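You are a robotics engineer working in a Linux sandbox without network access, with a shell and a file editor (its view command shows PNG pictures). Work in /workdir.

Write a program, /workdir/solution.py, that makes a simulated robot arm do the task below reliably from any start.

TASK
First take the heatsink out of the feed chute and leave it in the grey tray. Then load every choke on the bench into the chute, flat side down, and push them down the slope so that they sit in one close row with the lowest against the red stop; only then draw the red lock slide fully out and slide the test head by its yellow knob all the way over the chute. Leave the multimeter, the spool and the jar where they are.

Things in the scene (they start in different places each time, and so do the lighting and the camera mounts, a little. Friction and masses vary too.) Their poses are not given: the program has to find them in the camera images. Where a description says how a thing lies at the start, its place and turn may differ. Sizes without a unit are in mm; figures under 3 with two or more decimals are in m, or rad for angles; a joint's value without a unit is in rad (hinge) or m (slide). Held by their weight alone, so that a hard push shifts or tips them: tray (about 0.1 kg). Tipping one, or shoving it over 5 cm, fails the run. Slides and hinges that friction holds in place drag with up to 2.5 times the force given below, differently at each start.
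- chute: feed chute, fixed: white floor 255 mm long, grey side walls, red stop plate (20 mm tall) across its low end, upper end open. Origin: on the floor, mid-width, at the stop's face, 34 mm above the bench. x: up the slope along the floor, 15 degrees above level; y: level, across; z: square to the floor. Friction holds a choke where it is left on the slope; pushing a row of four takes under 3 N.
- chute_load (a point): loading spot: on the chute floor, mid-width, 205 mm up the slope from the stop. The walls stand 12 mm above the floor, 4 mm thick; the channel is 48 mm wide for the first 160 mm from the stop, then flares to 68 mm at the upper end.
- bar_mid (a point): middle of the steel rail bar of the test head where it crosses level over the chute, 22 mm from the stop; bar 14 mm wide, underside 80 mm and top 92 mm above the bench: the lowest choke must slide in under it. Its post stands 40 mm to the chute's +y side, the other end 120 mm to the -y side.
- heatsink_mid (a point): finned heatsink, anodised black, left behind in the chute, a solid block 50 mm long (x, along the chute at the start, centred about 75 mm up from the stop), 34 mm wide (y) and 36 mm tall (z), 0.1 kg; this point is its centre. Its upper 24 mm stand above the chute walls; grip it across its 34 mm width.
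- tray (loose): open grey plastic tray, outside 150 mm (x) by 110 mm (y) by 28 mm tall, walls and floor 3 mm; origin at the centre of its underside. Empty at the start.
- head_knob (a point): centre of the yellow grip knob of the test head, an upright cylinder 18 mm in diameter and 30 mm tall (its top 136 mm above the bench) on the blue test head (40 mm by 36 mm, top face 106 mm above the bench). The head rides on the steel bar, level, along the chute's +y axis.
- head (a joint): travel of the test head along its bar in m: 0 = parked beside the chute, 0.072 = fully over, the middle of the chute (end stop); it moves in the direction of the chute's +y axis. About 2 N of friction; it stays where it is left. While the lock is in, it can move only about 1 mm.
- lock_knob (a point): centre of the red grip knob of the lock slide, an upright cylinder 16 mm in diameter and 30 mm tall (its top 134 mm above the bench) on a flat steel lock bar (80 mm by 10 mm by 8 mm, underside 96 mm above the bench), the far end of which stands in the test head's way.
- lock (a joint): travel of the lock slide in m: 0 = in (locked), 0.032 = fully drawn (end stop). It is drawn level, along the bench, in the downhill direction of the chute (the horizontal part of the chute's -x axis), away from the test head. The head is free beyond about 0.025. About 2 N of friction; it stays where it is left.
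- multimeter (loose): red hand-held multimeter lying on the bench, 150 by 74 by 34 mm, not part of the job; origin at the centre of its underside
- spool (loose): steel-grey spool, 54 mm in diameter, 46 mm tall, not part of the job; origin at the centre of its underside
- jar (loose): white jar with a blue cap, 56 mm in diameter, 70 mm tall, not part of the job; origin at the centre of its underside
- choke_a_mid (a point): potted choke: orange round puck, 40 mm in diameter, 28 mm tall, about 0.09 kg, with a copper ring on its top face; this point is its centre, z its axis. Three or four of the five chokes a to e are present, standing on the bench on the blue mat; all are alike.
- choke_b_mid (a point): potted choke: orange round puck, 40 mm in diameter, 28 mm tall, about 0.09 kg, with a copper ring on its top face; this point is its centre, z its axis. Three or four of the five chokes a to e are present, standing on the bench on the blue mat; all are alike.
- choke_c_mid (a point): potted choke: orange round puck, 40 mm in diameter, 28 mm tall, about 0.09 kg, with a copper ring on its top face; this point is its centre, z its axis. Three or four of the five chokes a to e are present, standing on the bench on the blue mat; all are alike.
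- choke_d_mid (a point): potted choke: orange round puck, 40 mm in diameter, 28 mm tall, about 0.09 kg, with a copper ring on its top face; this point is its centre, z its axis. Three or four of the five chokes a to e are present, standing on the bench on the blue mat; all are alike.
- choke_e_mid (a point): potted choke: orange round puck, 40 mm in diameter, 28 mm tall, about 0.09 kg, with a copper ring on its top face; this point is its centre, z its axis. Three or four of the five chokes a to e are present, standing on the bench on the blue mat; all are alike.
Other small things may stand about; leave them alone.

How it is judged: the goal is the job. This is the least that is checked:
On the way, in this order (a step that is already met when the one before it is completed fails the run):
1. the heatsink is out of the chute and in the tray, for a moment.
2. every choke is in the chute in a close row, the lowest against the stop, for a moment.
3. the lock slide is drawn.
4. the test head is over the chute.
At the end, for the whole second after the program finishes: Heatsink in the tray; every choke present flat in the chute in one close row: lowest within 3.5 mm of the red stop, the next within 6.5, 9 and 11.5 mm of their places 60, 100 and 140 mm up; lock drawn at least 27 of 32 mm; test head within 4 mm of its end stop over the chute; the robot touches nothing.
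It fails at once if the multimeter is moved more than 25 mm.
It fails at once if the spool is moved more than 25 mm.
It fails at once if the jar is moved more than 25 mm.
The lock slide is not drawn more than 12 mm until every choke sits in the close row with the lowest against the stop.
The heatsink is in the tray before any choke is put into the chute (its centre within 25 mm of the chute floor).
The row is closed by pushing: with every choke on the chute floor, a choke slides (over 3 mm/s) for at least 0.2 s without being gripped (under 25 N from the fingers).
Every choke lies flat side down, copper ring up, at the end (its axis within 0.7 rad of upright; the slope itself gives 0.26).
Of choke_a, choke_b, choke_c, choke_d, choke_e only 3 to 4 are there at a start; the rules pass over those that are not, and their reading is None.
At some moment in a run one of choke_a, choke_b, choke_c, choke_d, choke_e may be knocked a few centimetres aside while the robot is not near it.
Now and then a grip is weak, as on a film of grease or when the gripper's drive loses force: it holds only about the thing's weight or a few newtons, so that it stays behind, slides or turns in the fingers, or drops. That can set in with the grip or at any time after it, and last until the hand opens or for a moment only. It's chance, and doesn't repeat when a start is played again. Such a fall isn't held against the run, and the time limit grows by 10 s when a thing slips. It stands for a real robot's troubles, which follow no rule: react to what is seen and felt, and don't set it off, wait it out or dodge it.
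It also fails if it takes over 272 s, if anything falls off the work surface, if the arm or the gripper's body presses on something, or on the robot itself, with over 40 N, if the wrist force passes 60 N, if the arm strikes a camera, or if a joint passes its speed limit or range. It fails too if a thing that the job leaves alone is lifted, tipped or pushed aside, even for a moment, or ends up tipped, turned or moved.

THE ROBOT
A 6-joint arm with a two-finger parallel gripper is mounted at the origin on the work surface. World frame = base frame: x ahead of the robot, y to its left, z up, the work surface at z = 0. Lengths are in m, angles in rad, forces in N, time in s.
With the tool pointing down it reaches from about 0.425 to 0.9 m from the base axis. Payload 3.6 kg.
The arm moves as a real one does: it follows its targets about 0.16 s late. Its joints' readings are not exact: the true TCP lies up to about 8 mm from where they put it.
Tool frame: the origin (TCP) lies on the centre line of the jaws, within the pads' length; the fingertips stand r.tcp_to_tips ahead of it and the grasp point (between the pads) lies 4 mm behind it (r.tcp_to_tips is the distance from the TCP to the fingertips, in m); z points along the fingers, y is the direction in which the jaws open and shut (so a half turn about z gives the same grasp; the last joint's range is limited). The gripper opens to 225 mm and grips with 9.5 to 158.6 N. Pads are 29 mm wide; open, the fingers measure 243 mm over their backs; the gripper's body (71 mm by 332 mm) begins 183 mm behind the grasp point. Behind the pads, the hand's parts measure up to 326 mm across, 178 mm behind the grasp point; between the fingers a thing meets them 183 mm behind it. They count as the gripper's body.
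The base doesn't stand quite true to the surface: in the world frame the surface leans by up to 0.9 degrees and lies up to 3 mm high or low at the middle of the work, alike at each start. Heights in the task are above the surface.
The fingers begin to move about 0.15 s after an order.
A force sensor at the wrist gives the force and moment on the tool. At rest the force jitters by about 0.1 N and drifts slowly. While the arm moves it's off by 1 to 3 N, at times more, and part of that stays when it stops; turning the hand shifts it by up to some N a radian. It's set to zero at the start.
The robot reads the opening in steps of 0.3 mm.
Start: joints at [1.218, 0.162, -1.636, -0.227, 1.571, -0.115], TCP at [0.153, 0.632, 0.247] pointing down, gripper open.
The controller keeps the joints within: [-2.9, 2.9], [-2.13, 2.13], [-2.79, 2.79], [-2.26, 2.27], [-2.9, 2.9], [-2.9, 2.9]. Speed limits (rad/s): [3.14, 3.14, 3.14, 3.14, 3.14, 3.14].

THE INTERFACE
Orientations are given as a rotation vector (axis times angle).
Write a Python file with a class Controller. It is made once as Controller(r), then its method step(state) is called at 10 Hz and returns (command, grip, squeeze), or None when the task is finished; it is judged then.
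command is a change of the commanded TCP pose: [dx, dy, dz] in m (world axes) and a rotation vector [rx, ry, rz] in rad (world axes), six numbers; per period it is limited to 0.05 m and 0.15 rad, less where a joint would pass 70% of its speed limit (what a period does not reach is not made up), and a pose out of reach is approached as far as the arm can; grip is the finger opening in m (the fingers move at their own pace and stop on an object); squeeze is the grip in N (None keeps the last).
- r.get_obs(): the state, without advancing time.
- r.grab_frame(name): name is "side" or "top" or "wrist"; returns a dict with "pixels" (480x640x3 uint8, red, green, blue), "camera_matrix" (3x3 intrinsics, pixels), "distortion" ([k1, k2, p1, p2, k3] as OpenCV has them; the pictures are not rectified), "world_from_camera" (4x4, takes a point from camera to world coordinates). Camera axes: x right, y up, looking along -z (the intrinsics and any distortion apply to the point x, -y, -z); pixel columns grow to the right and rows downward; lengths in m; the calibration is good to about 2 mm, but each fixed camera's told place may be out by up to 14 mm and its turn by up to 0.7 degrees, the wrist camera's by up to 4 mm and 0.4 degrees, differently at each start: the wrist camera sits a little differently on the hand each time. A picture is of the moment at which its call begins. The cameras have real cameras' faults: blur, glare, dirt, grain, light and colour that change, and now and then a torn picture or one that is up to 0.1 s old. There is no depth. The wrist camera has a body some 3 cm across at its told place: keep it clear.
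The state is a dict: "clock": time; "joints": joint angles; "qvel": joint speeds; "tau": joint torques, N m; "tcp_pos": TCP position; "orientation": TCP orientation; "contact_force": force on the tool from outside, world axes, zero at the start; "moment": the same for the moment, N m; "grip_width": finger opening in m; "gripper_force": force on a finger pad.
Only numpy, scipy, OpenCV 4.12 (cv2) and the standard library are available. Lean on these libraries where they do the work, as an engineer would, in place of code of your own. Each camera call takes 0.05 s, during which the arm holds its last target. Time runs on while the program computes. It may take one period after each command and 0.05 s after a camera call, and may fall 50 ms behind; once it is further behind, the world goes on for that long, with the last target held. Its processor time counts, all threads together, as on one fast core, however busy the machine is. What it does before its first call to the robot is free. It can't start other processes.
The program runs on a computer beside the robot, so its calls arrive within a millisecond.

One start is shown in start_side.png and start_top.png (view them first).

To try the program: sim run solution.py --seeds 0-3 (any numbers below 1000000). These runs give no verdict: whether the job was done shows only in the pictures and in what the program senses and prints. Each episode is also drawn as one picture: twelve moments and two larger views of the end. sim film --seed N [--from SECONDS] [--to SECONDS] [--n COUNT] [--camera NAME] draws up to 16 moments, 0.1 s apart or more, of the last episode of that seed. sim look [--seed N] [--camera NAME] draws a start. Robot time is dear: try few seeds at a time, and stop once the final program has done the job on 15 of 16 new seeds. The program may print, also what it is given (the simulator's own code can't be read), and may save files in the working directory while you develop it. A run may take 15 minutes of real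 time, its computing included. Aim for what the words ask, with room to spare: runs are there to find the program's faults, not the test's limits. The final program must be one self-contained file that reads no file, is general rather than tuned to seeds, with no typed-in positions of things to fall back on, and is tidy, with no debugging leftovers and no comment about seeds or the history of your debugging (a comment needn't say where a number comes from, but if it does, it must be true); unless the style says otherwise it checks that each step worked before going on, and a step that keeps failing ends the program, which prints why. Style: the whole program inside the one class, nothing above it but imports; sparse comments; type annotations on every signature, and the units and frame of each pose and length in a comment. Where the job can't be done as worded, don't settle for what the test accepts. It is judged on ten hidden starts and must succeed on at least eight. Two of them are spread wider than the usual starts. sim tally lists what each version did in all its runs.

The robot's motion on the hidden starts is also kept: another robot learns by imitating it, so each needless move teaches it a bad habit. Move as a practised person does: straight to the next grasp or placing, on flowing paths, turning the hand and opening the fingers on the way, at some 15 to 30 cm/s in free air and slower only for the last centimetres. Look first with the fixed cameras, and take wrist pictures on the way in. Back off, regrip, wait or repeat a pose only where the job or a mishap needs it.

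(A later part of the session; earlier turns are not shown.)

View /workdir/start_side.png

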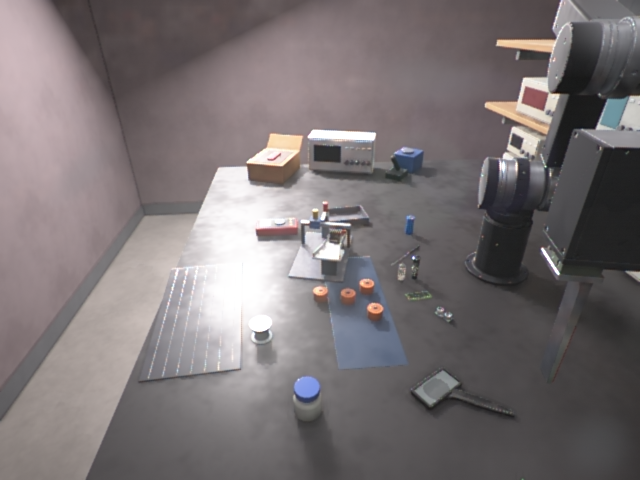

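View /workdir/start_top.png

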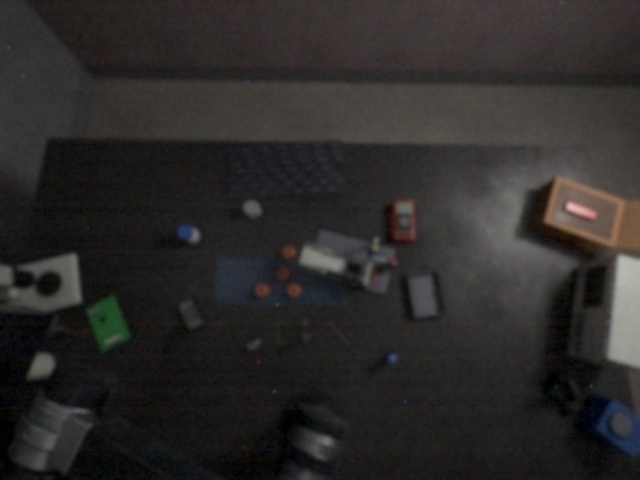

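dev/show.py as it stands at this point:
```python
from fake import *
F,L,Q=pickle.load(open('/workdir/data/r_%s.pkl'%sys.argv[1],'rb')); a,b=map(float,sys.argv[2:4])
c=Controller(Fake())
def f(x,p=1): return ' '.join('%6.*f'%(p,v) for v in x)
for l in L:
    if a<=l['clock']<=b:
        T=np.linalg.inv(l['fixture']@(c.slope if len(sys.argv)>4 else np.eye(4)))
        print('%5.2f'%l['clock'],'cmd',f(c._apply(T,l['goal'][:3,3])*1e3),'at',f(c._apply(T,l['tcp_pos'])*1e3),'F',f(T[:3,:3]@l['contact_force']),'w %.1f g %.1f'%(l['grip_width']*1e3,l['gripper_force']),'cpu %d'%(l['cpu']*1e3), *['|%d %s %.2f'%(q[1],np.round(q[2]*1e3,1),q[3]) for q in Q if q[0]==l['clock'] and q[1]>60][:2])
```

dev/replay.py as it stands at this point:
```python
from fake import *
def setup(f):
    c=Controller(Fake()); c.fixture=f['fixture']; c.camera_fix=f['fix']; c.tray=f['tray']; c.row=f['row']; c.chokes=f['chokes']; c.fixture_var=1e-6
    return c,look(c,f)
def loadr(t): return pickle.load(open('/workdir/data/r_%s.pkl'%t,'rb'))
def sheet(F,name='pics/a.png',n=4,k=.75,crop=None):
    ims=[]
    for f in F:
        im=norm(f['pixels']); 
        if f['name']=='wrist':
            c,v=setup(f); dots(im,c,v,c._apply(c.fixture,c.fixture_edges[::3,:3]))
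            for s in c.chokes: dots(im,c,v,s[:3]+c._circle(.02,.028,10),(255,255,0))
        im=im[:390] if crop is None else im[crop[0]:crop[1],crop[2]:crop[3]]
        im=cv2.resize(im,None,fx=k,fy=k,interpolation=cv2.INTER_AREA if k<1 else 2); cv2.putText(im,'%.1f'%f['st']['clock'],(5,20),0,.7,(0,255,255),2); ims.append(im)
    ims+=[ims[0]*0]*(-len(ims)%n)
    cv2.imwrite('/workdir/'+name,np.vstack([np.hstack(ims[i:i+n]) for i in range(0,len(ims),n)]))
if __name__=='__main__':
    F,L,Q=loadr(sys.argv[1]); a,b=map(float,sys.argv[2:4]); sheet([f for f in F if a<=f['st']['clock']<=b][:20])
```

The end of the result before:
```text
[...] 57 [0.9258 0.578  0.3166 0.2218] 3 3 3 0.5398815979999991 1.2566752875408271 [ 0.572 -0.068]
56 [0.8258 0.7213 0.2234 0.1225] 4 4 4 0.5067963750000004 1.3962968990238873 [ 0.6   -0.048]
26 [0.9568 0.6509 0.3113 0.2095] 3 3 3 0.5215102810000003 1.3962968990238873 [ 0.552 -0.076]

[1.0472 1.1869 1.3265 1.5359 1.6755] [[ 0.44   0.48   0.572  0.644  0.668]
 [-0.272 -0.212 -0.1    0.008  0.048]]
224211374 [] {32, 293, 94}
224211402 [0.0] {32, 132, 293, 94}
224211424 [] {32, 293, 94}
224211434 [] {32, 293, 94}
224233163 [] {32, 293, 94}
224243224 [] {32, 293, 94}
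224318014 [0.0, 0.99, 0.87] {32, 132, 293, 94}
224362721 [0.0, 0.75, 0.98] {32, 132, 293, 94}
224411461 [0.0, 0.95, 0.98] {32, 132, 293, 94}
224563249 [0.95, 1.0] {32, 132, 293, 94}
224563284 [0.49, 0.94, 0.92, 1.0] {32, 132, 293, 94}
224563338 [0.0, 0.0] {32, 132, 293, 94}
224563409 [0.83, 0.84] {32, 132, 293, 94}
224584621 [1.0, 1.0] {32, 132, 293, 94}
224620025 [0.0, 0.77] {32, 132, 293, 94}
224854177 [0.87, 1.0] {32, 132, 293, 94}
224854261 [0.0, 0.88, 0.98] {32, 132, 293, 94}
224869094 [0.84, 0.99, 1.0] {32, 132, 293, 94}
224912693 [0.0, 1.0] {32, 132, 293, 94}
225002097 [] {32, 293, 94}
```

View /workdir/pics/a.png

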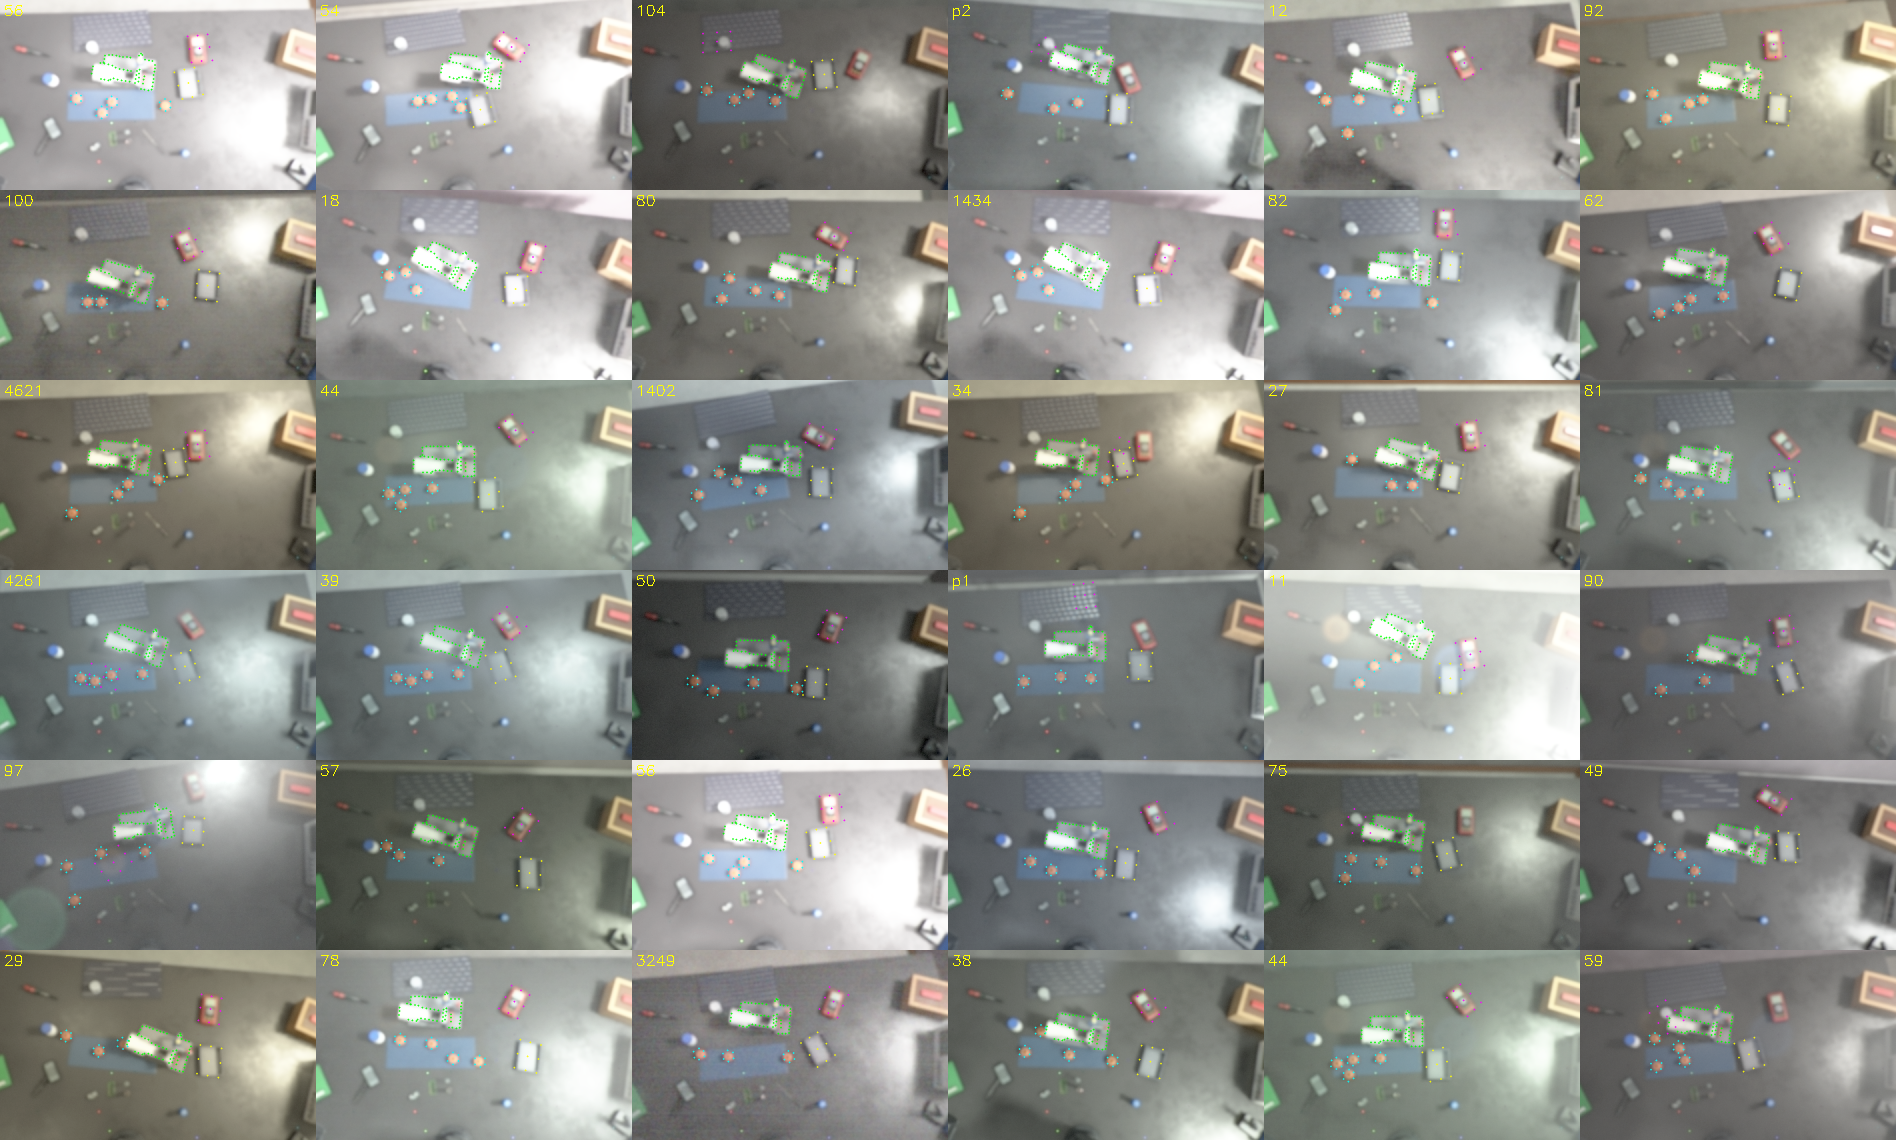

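```bash
cd /workdir; sim film --seed 36 --from 52 --to 75 --n 16 --camera side; cd dev; python3 show.py 224912693 43 46; python3 replay.py 224869094 14 125; python3 - <<'EOF'
from replay import *
F,L,Q=loadr('224869094'); c=Controller(Fake())
for l in L[::25]: print(round(l['clock'],1),(c._difference(l['goal'],c._hand(l))*1e3).round(),np.round(l['joints'],2))
EOF
```

```text
picture: /workdir/pics/part_1_36.png
43.03 cmd  112.7  202.4   30.0 at  114.3  198.6   41.4 F   -0.3    0.3    0.2 w 62.1 g 0.0 cpu 0
43.13 cmd  112.7  202.4   29.4 at  114.4  198.5   41.1 F   -0.1    0.1   -0.0 w 62.1 g 0.0 cpu 0
43.23 cmd  112.7  202.4   28.8 at  114.5  198.3   40.9 F   -0.3    0.2    0.1 w 62.1 g 0.0 cpu 0
43.33 cmd  112.7  202.4   28.2 at  114.5  198.2   40.7 F   -0.1    0.0    0.2 w 62.1 g 0.0 cpu 0
43.43 cmd  112.7  202.4   27.6 at  114.6  198.0   40.4 F   -0.2    0.2    0.3 w 62.1 g 0.0 cpu 0
43.53 cmd  112.7  202.4   27.0 at  114.7  197.9   40.2 F   -0.3    0.1    0.4 w 62.1 g 0.0 cpu 0
43.63 cmd  112.7  202.4   26.4 at  114.7  197.7   39.9 F   -0.4   -0.0    0.3 w 62.1 g 0.0 cpu 0
43.73 cmd  112.7  202.4   25.8 at  114.8  197.6   39.7 F   -0.3    0.1    0.0 w 62.1 g 0.0 cpu 0
43.83 cmd  112.7  202.4   25.2 at  114.9  197.4   39.4 F   -0.3    0.2    0.3 w 62.1 g 0.0 cpu 0
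43.93 cmd  112.7  202.4   24.6 at  115.0  197.3   39.2 F   -0.5    0.1    0.2 w 62.1 g 0.0 cpu 0
44.03 cmd  112.7  202.4   24.0 at  115.0  197.1   38.9 F   -0.2    0.4    0.3 w 62.1 g 0.0 cpu 0
44.13 cmd  112.7  202.4   23.4 at  115.1  196.9   38.7 F   -0.2    0.3    0.4 w 62.1 g 0.0 cpu 0
44.23 cmd  112.7  202.4   22.8 at  115.2  196.8   38.5 F   -0.4    0.0    0.4 w 62.1 g 0.0 cpu 0
44.33 cmd  112.7  202.4   22.2 at  115.0  196.6   38.2 F   -0.4    0.0    0.0 w 62.1 g 0.0 cpu 0
44.43 cmd  112.7  202.4   21.6 at  115.1  196.4   38.0 F   -0.4    0.2    0.2 w 62.1 g 0.0 cpu 0
44.53 cmd  112.7  202.4   21.0 at  115.1  196.3   37.7 F   -0.3    0.4    0.2 w 62.1 g 0.0 cpu 0
44.63 cmd  112.7  202.4   20.4 at  115.2  196.1   37.4 F   -0.6    0.3    0.0 w 62.1 g 0.0 cpu 0
44.73 cmd  112.7  202.4   19.9 at  115.3  196.0   37.2 F   -0.3    0.1    0.3 w 62.1 g 0.0 cpu 0
44.83 cmd  112.7  202.4   19.6 at  115.3  195.8   36.9 F   -0.4    0.3    0.2 w 62.1 g 0.0 cpu 0
44.93 cmd  112.7  202.4   19.3 at  115.4  195.6   36.7 F   -0.3    0.2   -0.1 w 62.1 g 0.0 cpu 0
45.03 cmd  112.7  202.4   19.0 at  115.5  195.4   36.6 F   -0.3    0.0    0.2 w 62.1 g 0.0 cpu 0
45.13 cmd  112.7  202.4   19.0 at  115.4  195.8   36.1 F   -0.5    0.5   -0.0 w 62.1 g 0.0 cpu 0
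45.23 cmd  112.7  202.4   19.0 at  115.5  195.7   36.0 F   -0.3    0.4   -0.1 w 62.1 g 0.0 cpu 0
45.33 cmd  112.7  202.4   19.0 at  115.5  195.6   35.9 F   -0.3    0.0   -0.4 w 59.2 g 0.0 cpu 0
45.43 cmd  112.7  202.4   19.0 at  115.5  195.6   35.9 F   -0.3    0.0   -0.4 w 47.5 g 0.0 cpu 0
45.53 cmd  112.7  202.4   19.0 at  115.3  195.5   36.0 F   -4.6   19.0   36.2 w 34.3 g 18.9 cpu 0
0.0 [ 2. -2. -0.  0.  0.  0.] [ 1.22  0.16 -1.64 -0.23  1.57 -0.12]
2.9 [ 17. -64.  -8.  28.  -8.  -6.] [ 0.17  0.11 -1.88 -0.5   1.73 -1.1 ]
5.6 [ -1. -35.  56. -32.   1.   3.] [-0.28  0.15 -2.11 -0.69  1.83 -1.5 ]
8.2 [-2. -1. -1. -0.  0.  1.] [-0.5   0.1  -1.94 -0.46  1.56 -1.73]
12.5 [ 5. -1. 35. -1. -8. -0.] [-0.19  0.13 -2.49 -1.03  1.57 -1.42]
15.1 [ -2. -19.  -5. -23.  17.  -3.] [-0.12  0.13 -1.88 -0.45  1.59 -1.34]
17.9 [ -0.   3.  -5.  13.   7. -39.] [-0.31  0.2  -2.08 -0.7   1.81 -0.07]
20.4 [ 0.  1. -2.  0.  1.  1.] [-0.31  0.23 -2.12 -0.78  1.82  0.03]
22.9 [ 0.  0. -2.  0.  1.  0.] [-0.31  0.26 -2.14 -0.83  1.82  0.04]
25.4 [-1. -2.  7. -0.  2.  1.] [-0.3   0.26 -2.15 -0.84  1.82  0.05]
28.1 [  0.   6.  -2. -37.  -9. 250.] [-0.24  0.13 -1.88 -0.39  1.65 -0.92]
30.8 [  -1.    4.  -12.   46.   25. -250.] [-0.27  0.18 -1.98 -0.55  1.73 -0.53]
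33.3 [ 0.  1. -2.  0.  1.  2.] [-0.32  0.22 -2.12 -0.77  1.82  0.03]
35.8 [ 0.  0. -2.  0.  1.  0.] [-0.31  0.25 -2.14 -0.82  1.82  0.04]
38.3 [ 4. -1. -2. -3. -9.  1.] [-0.31  0.25 -2.15 -0.81  1.82  0.04]
41.0 [ -1.   4.  -2. -35.  -9. 250.] [-0.31  0.12 -1.94 -0.44  1.76 -0.4 ]
43.8 [  -0.   -2.   -6.   33.  -37. -249.] [-0.14  0.08 -2.08 -0.64  1.6  -0.99]
46.3 [  0.  -0.  -2.   4.  -3. -23.] [-0.05  0.22 -2.45 -1.4   1.44  0.96]
49.0 [  3.  -2.  -3. -22.  41. 248.] [-0.12 -0.09 -2.28 -0.86  1.58  0.11]
51.8 [  -2.    2.  -16.   43.   22. -240.] [-0.18  0.14 -1.93 -0.48  1.57 -1.32]
54.3 [ 0.  0. -2.  2.  2. -8.] [-0.31  0.2  -2.12 -0.75  1.82  0.02]
56.8 [ 0.  0. -2.  0.  1.  0.] [-0.31  0.23 -2.14 -0.81  1.82  0.04]
59.3 [-0. -0. -1.  0.  1.  0.] [-0.3   0.26 -2.16 -0.85  1.82  0.04]
61.8 [ 0. -2.  3. -0. -0.  1.] [-0.33  0.14 -2.07 -0.63  1.82  0.02]
64.4 [-0. -2. -1. -1. -0. -3.] [-0.13  0.12 -1.9  -0.44  1.57 -1.36]
67.2 [ -0.   0.  -2.   4.   3. -16.] [-0.32  0.19 -2.12 -0.73  1.82 -0.02]
69.7 [ 0.  0. -2.  0.  1.  0.] [-0.32  0.22 -2.15 -0.8   1.82  0.03]
72.2 [ 0.  0. -2.  0.  1.  0.] [-0.31  0.25 -2.17 -0.85  1.82  0.04]
74.7 [  2. -11.  35.  -3.  -8.   1.] [-0.31  0.24 -2.17 -0.82  1.82  0.04]
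77.4 [  1.   3.   4. -39. -19. 250.] [-0.21  0.11 -1.89 -0.39  1.62 -1.09]
80.4 [  -1.   -2.   -2.   57.  -53. -242.] [-0.2   0.08 -2.12 -0.66  1.63 -1.15]
82.9 [  1.  -0.  -2.   4.  -2. -14.] [-0.24  0.38 -2.69 -1.95  1.68  0.34]
85.4 [ 1. -0. -2.  1.  1.  0.] [-0.23  0.47 -2.69 -2.04  1.67  0.37]
87.9 [ 0. -0. -1.  1.  1.  0.] [-0.22  0.54 -2.67 -2.09  1.67  0.38]
90.4 [-5. -1. 15. -0. -2.  0.] [-0.24  0.1  -2.69 -1.66  1.68  0.34]
92.9 [ 2.  1. -0. -4.  6.  8.] [-0.16  0.02 -1.92 -0.36  1.57 -1.38]
95.8 [   2.    1.   -9.  118.  -63. -216.] [-0.43  0.07 -2.45 -1.11  1.93 -0.95]
98.3 [ 1.  0. -2. -1.  1.  1.] [-0.52  0.45 -2.73 -1.95  2.09 -0.55]
100.8 [ 1.  0. -2. -0.  1.  0.] [-0.5   0.53 -2.72 -2.03  2.08 -0.53]
103.3 [-17.  -8.  26. -10.   5.  17.] [-0.49  0.55 -2.71 -2.04  2.07 -0.52]
105.8 [  -0.    1.    5. -116.   69.  227.] [-0.51 -0.15 -2.47 -0.96  1.98 -0.84]
108.8 [-10.   2. -16.  -8.   4.   9.] [-0.16  0.09 -1.95 -0.45  1.57 -1.38]
111.3 [ -1.  -1.   0. -11.  -9.  15.] [-0.12  0.26 -2.58 -1.63  1.51 -2.33]
113.8 [-1. -1.  1. -9. -7.  7.] [-0.12  0.33 -2.58 -1.71  1.51 -2.34]
116.3 [-2. -1.  2. -9. -7.  7.] [-0.12  0.39 -2.58 -1.76  1.51 -2.35]
118.8 [ -6.   1.  12. -12.  -6.   9.] [-0.12  0.09 -2.55 -1.42  1.5  -2.33]
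121.4 [-2. -1.  4. -8.  1.  8.] [-0.16  0.08 -1.95 -0.45  1.57 -1.38]
124.4 [ -3.  -1.  -3. -11.   5.  10.] [ 0.13  0.21 -2.4  -1.04  1.58 -1.09]
127.0 [ -2.  -0.   1. -10.  -1.   7.] [-0.1   0.28 -2.07 -0.83  1.83 -1.31]
129.7 [ -2.  -1.   2. -10.   1.   9.] [ 0.34  0.43 -2.06 -0.91  1.58 -0.88]
132.2 [-2.  0.  2. -9. -1.  7.] [-0.03  0.3  -2.01 -0.81  1.82 -1.24]
134.8 [ -8. -18.  -3. -10.  -2.   8.] [-0.09  0.29 -2.07 -0.85  1.83 -1.3 ]
137.3 [  -6.  -70.    8. -140.   44.   20.] [-0.21  0.15 -1.98 -0.57  1.77 -1.42]
139.9 [ -3.  -5.   6. -16.  -4.   7.] [-0.35  0.23 -1.97 -0.61  1.58 -1.57]
142.6 [-16.   4.   3. -10.   0.   9.] [-0.19  0.31 -1.85 -0.57  1.57 -1.41]
```

View /workdir/pics/part_1_36.png

View /workdir/pics/a.png

```bash
cd /workdir/dev; python3 - <<'EOF'
from replay import *
F,L,Q=loadr('224912693'); c=Controller(Fake())
for l in L[-90::5]: print(round(l['clock'],1),(c._difference(l['goal'],c._hand(l))*1e3).round(),np.round(l['joints'],2),l['tcp_pos'],l['goal'][:3,2])
for t in ['224563338','224563284','224584621','224854261']:
  L=loadr(t)[1]; J=np.array([l['joints'] for l in L]); print(J.min(0),J.max(0),(c._difference(L[-1]['goal'],c._hand(L[-1]))*1e3).round())
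# fit planar kinematics
L=[l for t in ['224563338','224869094','224912693'] for l in loadr(t)[1]]
J=np.array([l['joints'] for l in L]); H=np.array([c._hand(l) for l in L])
from scipy.optimize import least_squares
def res(p):
    W=H[:,:3,3]-p[0]*H[:,:3,2]; r=W[:,0]*np.cos(J[:,0])+W[:,1]*np.sin(J[:,0]); s=-W[:,0]*np.sin(J[:,0])+W[:,1]*np.cos(J[:,0])
    a=J[:,1]; b=a-J[:,2]; d=b+J[:,3]
    A=np.c_[np.ones(len(a)),np.sin(a),np.cos(a),np.sin(b),np.cos(b),np.sin(d),np.cos(d)]
    global co; co=[np.linalg.lstsq(A,y,rcond=None)[0] for y in (r,W[:,2])]+[s.mean()]
    return np.r_[A@co[0]-r,A@co[1]-W[:,2],s-s.mean()]
o=least_squares(res,[.4]); print(o.x,np.std(o.fun),co)
EOF
```

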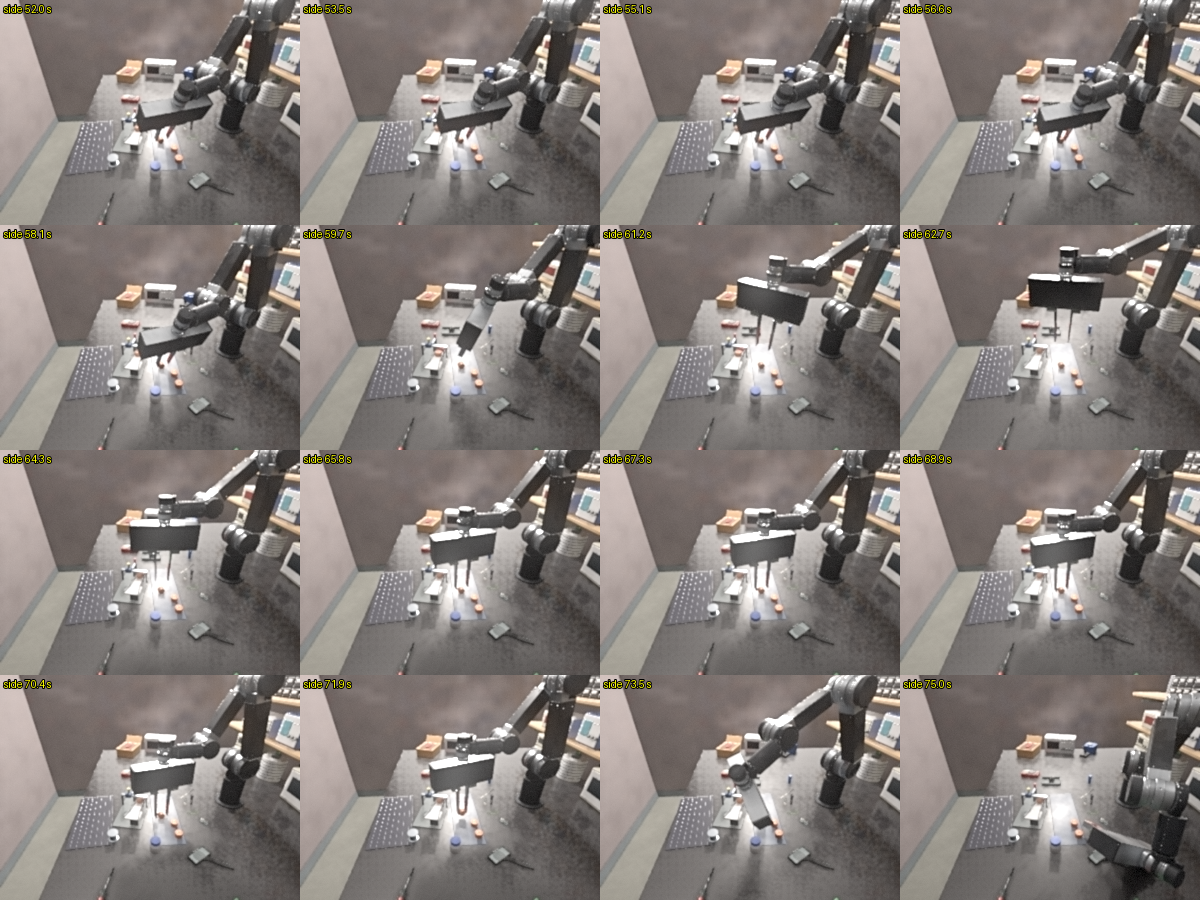

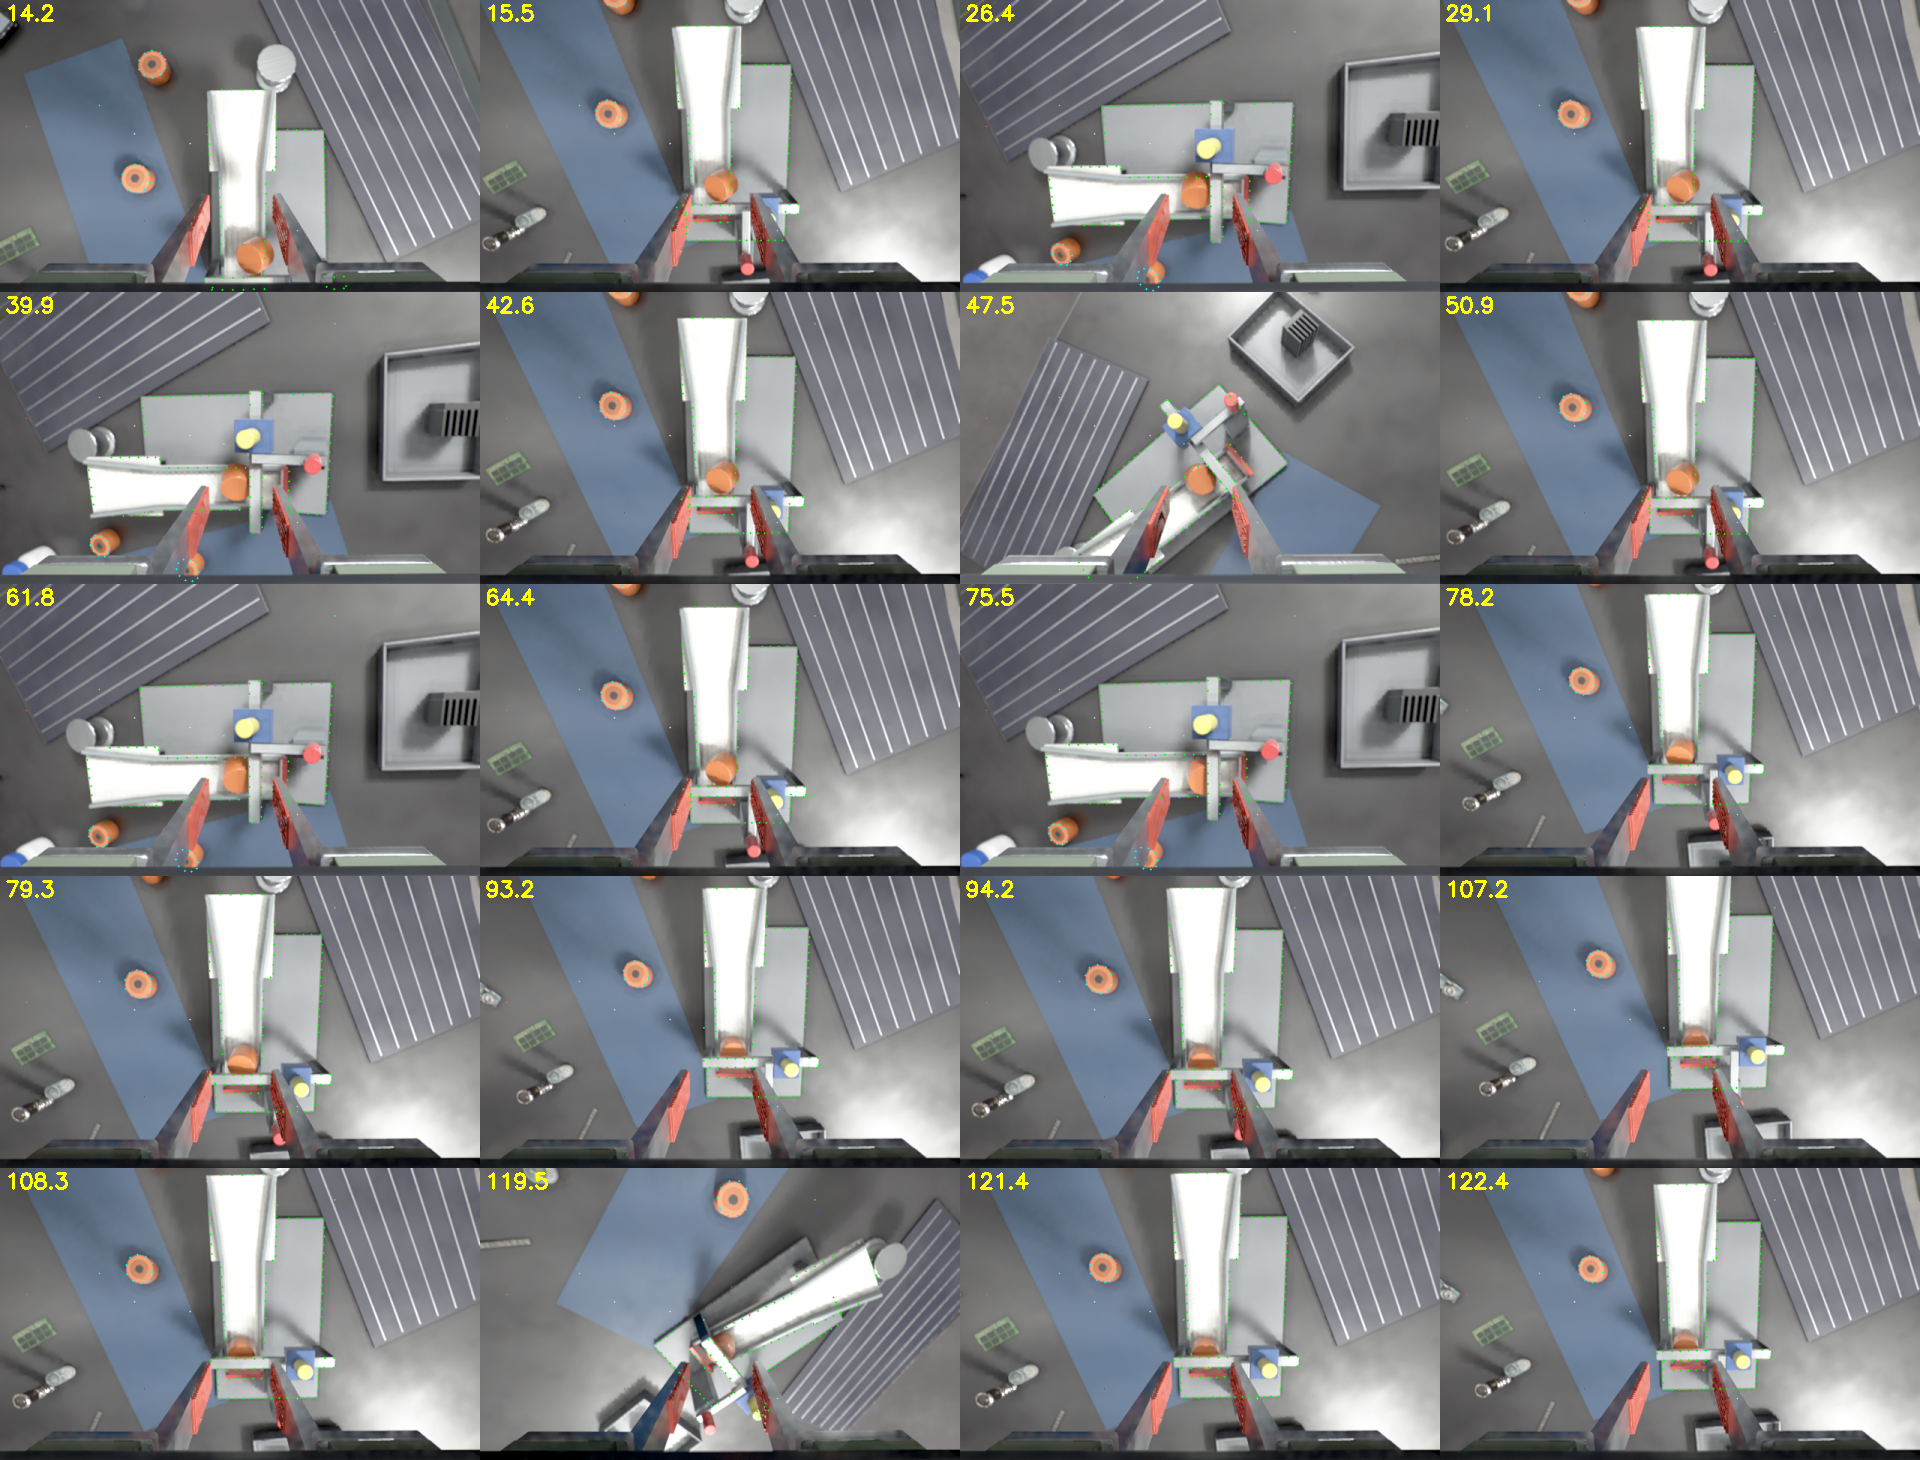

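```text
36.1 [-1.  0.  0. -4.  1. -0.] [ 0.17 -0.11 -2.04 -0.35  1.57 -1.33] [0.4917 0.1601 0.2021] [-0.0115 -0.0048 -0.9999]
36.9 [-31. -23. -20.  -1.  -1.   2.] [ 0.16 -0.14 -2.08 -0.36  1.57 -1.33] [0.4791 0.1545 0.1962] [-0.0115 -0.0048 -0.9999]
37.4 [-1. -2. -1. -1. -1.  1.] [ 0.11 -0.24 -2.25 -0.42  1.57 -1.38] [0.4344 0.123  0.1688] [-0.0115 -0.0048 -0.9999]
38.1 [-30.  -8.  -6.  -1.   3.   0.] [ 0.11 -0.26 -2.27 -0.43  1.57 -1.39] [0.428  0.1197 0.1674] [-0.0115 -0.0048 -0.9999]
38.6 [-43. -11. -46.  -2.   8.   0.] [ 0.06 -0.54 -2.46 -0.35  1.57 -1.44] [0.3374 0.0945 0.1496] [-0.0115 -0.0048 -0.9999]
39.1 [ -1.  -1. -11.  -2.   5.   0.] [ 0.03 -0.54 -2.74 -0.63  1.57 -1.47] [0.2928 0.0827 0.0631] [-0.0115 -0.0048 -0.9999]
39.6 [-0. -0. -2. -1.  1.  0.] [ 0.03 -0.5  -2.77 -0.7   1.57 -1.47] [0.292  0.0826 0.0514] [-0.0115 -0.0048 -0.9999]
40.1 [-0. -0. -2. -1.  0. -0.] [ 0.03 -0.48 -2.78 -0.72  1.57 -1.47] [0.2918 0.0823 0.0481] [-0.0115 -0.0048 -0.9999]
40.6 [-0. -0. -2. -1. -0. -0.] [ 0.03 -0.47 -2.79 -0.74  1.57 -1.47] [0.2919 0.0824 0.0456] [-0.0115 -0.0048 -0.9999]
41.1 [-1. -0. -4. -1. -2. -0.] [ 0.03 -0.46 -2.79 -0.75  1.57 -1.47] [0.2927 0.0824 0.0445] [-0.0115 -0.0048 -0.9999]
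41.6 [-2. -0. -6. -1. -4. -0.] [ 0.03 -0.45 -2.79 -0.75  1.57 -1.47] [0.2935 0.0824 0.0433] [-0.0115 -0.0048 -0.9999]
42.1 [-3. -1. -8. -0. -6. -1.] [ 0.03 -0.44 -2.79 -0.76  1.57 -1.46] [0.2941 0.0832 0.0422] [-0.0115 -0.0048 -0.9999]
42.6 [ -3.  -1. -10.  -0.  -8.  -0.] [ 0.03 -0.43 -2.79 -0.77  1.57 -1.46] [0.2949 0.0835 0.041 ] [-0.0115 -0.0048 -0.9999]
43.1 [ -4.  -1. -12.   1. -10.   0.] [ 0.04 -0.42 -2.79 -0.78  1.57 -1.46] [0.2956 0.0835 0.0398] [-0.0115 -0.0048 -0.9999]
43.6 [ -5.  -2. -13.   1. -12.   0.] [ 0.04 -0.4  -2.79 -0.79  1.57 -1.46] [0.2964 0.0838 0.0386] [-0.0115 -0.0048 -0.9999]
44.1 [ -6.  -2. -15.   1. -14.   0.] [ 0.04 -0.39 -2.79 -0.8   1.57 -1.46] [0.2972 0.0841 0.0374] [-0.0115 -0.0048 -0.9999]
44.6 [ -7.  -2. -17.   2. -16.   0.] [ 0.04 -0.38 -2.79 -0.81  1.57 -1.46] [0.298  0.0841 0.0361] [-0.0115 -0.0048 -0.9999]
45.1 [ -7.  -2. -17.   2. -18.   0.] [ 0.04 -0.37 -2.79 -0.82  1.57 -1.46] [0.2983 0.0843 0.0347] [-0.0115 -0.0048 -0.9999]
[-0.7713 -0.1822 -2.5634 -1.331   0.7069 -2.3097] [ 1.2177  0.6296 -1.5014 -0.1004  1.8303  2.2574] [-0.  0.  3.  0. -0.  0.]
[-0.909  -0.36   -2.6036 -1.083   1.1743 -2.0673] [ 1.2177  0.487  -1.4171  0.4061  2.2558  0.6253] [-0. -0.  3. -0. -0. -0.]
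[-0.4822 -0.2099 -2.6092 -1.0802  0.7373 -2.373 ] [ 1.2177  0.4815 -1.6363 -0.1616  1.8332 -0.1153] [ 0. -0.  4. -1. -1.  0.]
[-0.6459 -0.1197 -2.5208 -1.0616  1.1997 -1.8542] [ 1.2177  0.3052 -1.6363 -0.2264  1.8314 -0.1153] [ 0. -0.  4. -0. -1.  0.]
[0.3798] 2.877888844697104e-13 [array([-0.    ,  0.4294, -0.    ,  0.3445,  0.    ,  0.2409, -0.    ]), array([ 0.2799, -0.    ,  0.4294,  0.    ,  0.3445,  0.    ,  0.2409]), np.float64(0.07478999876606679)]
```

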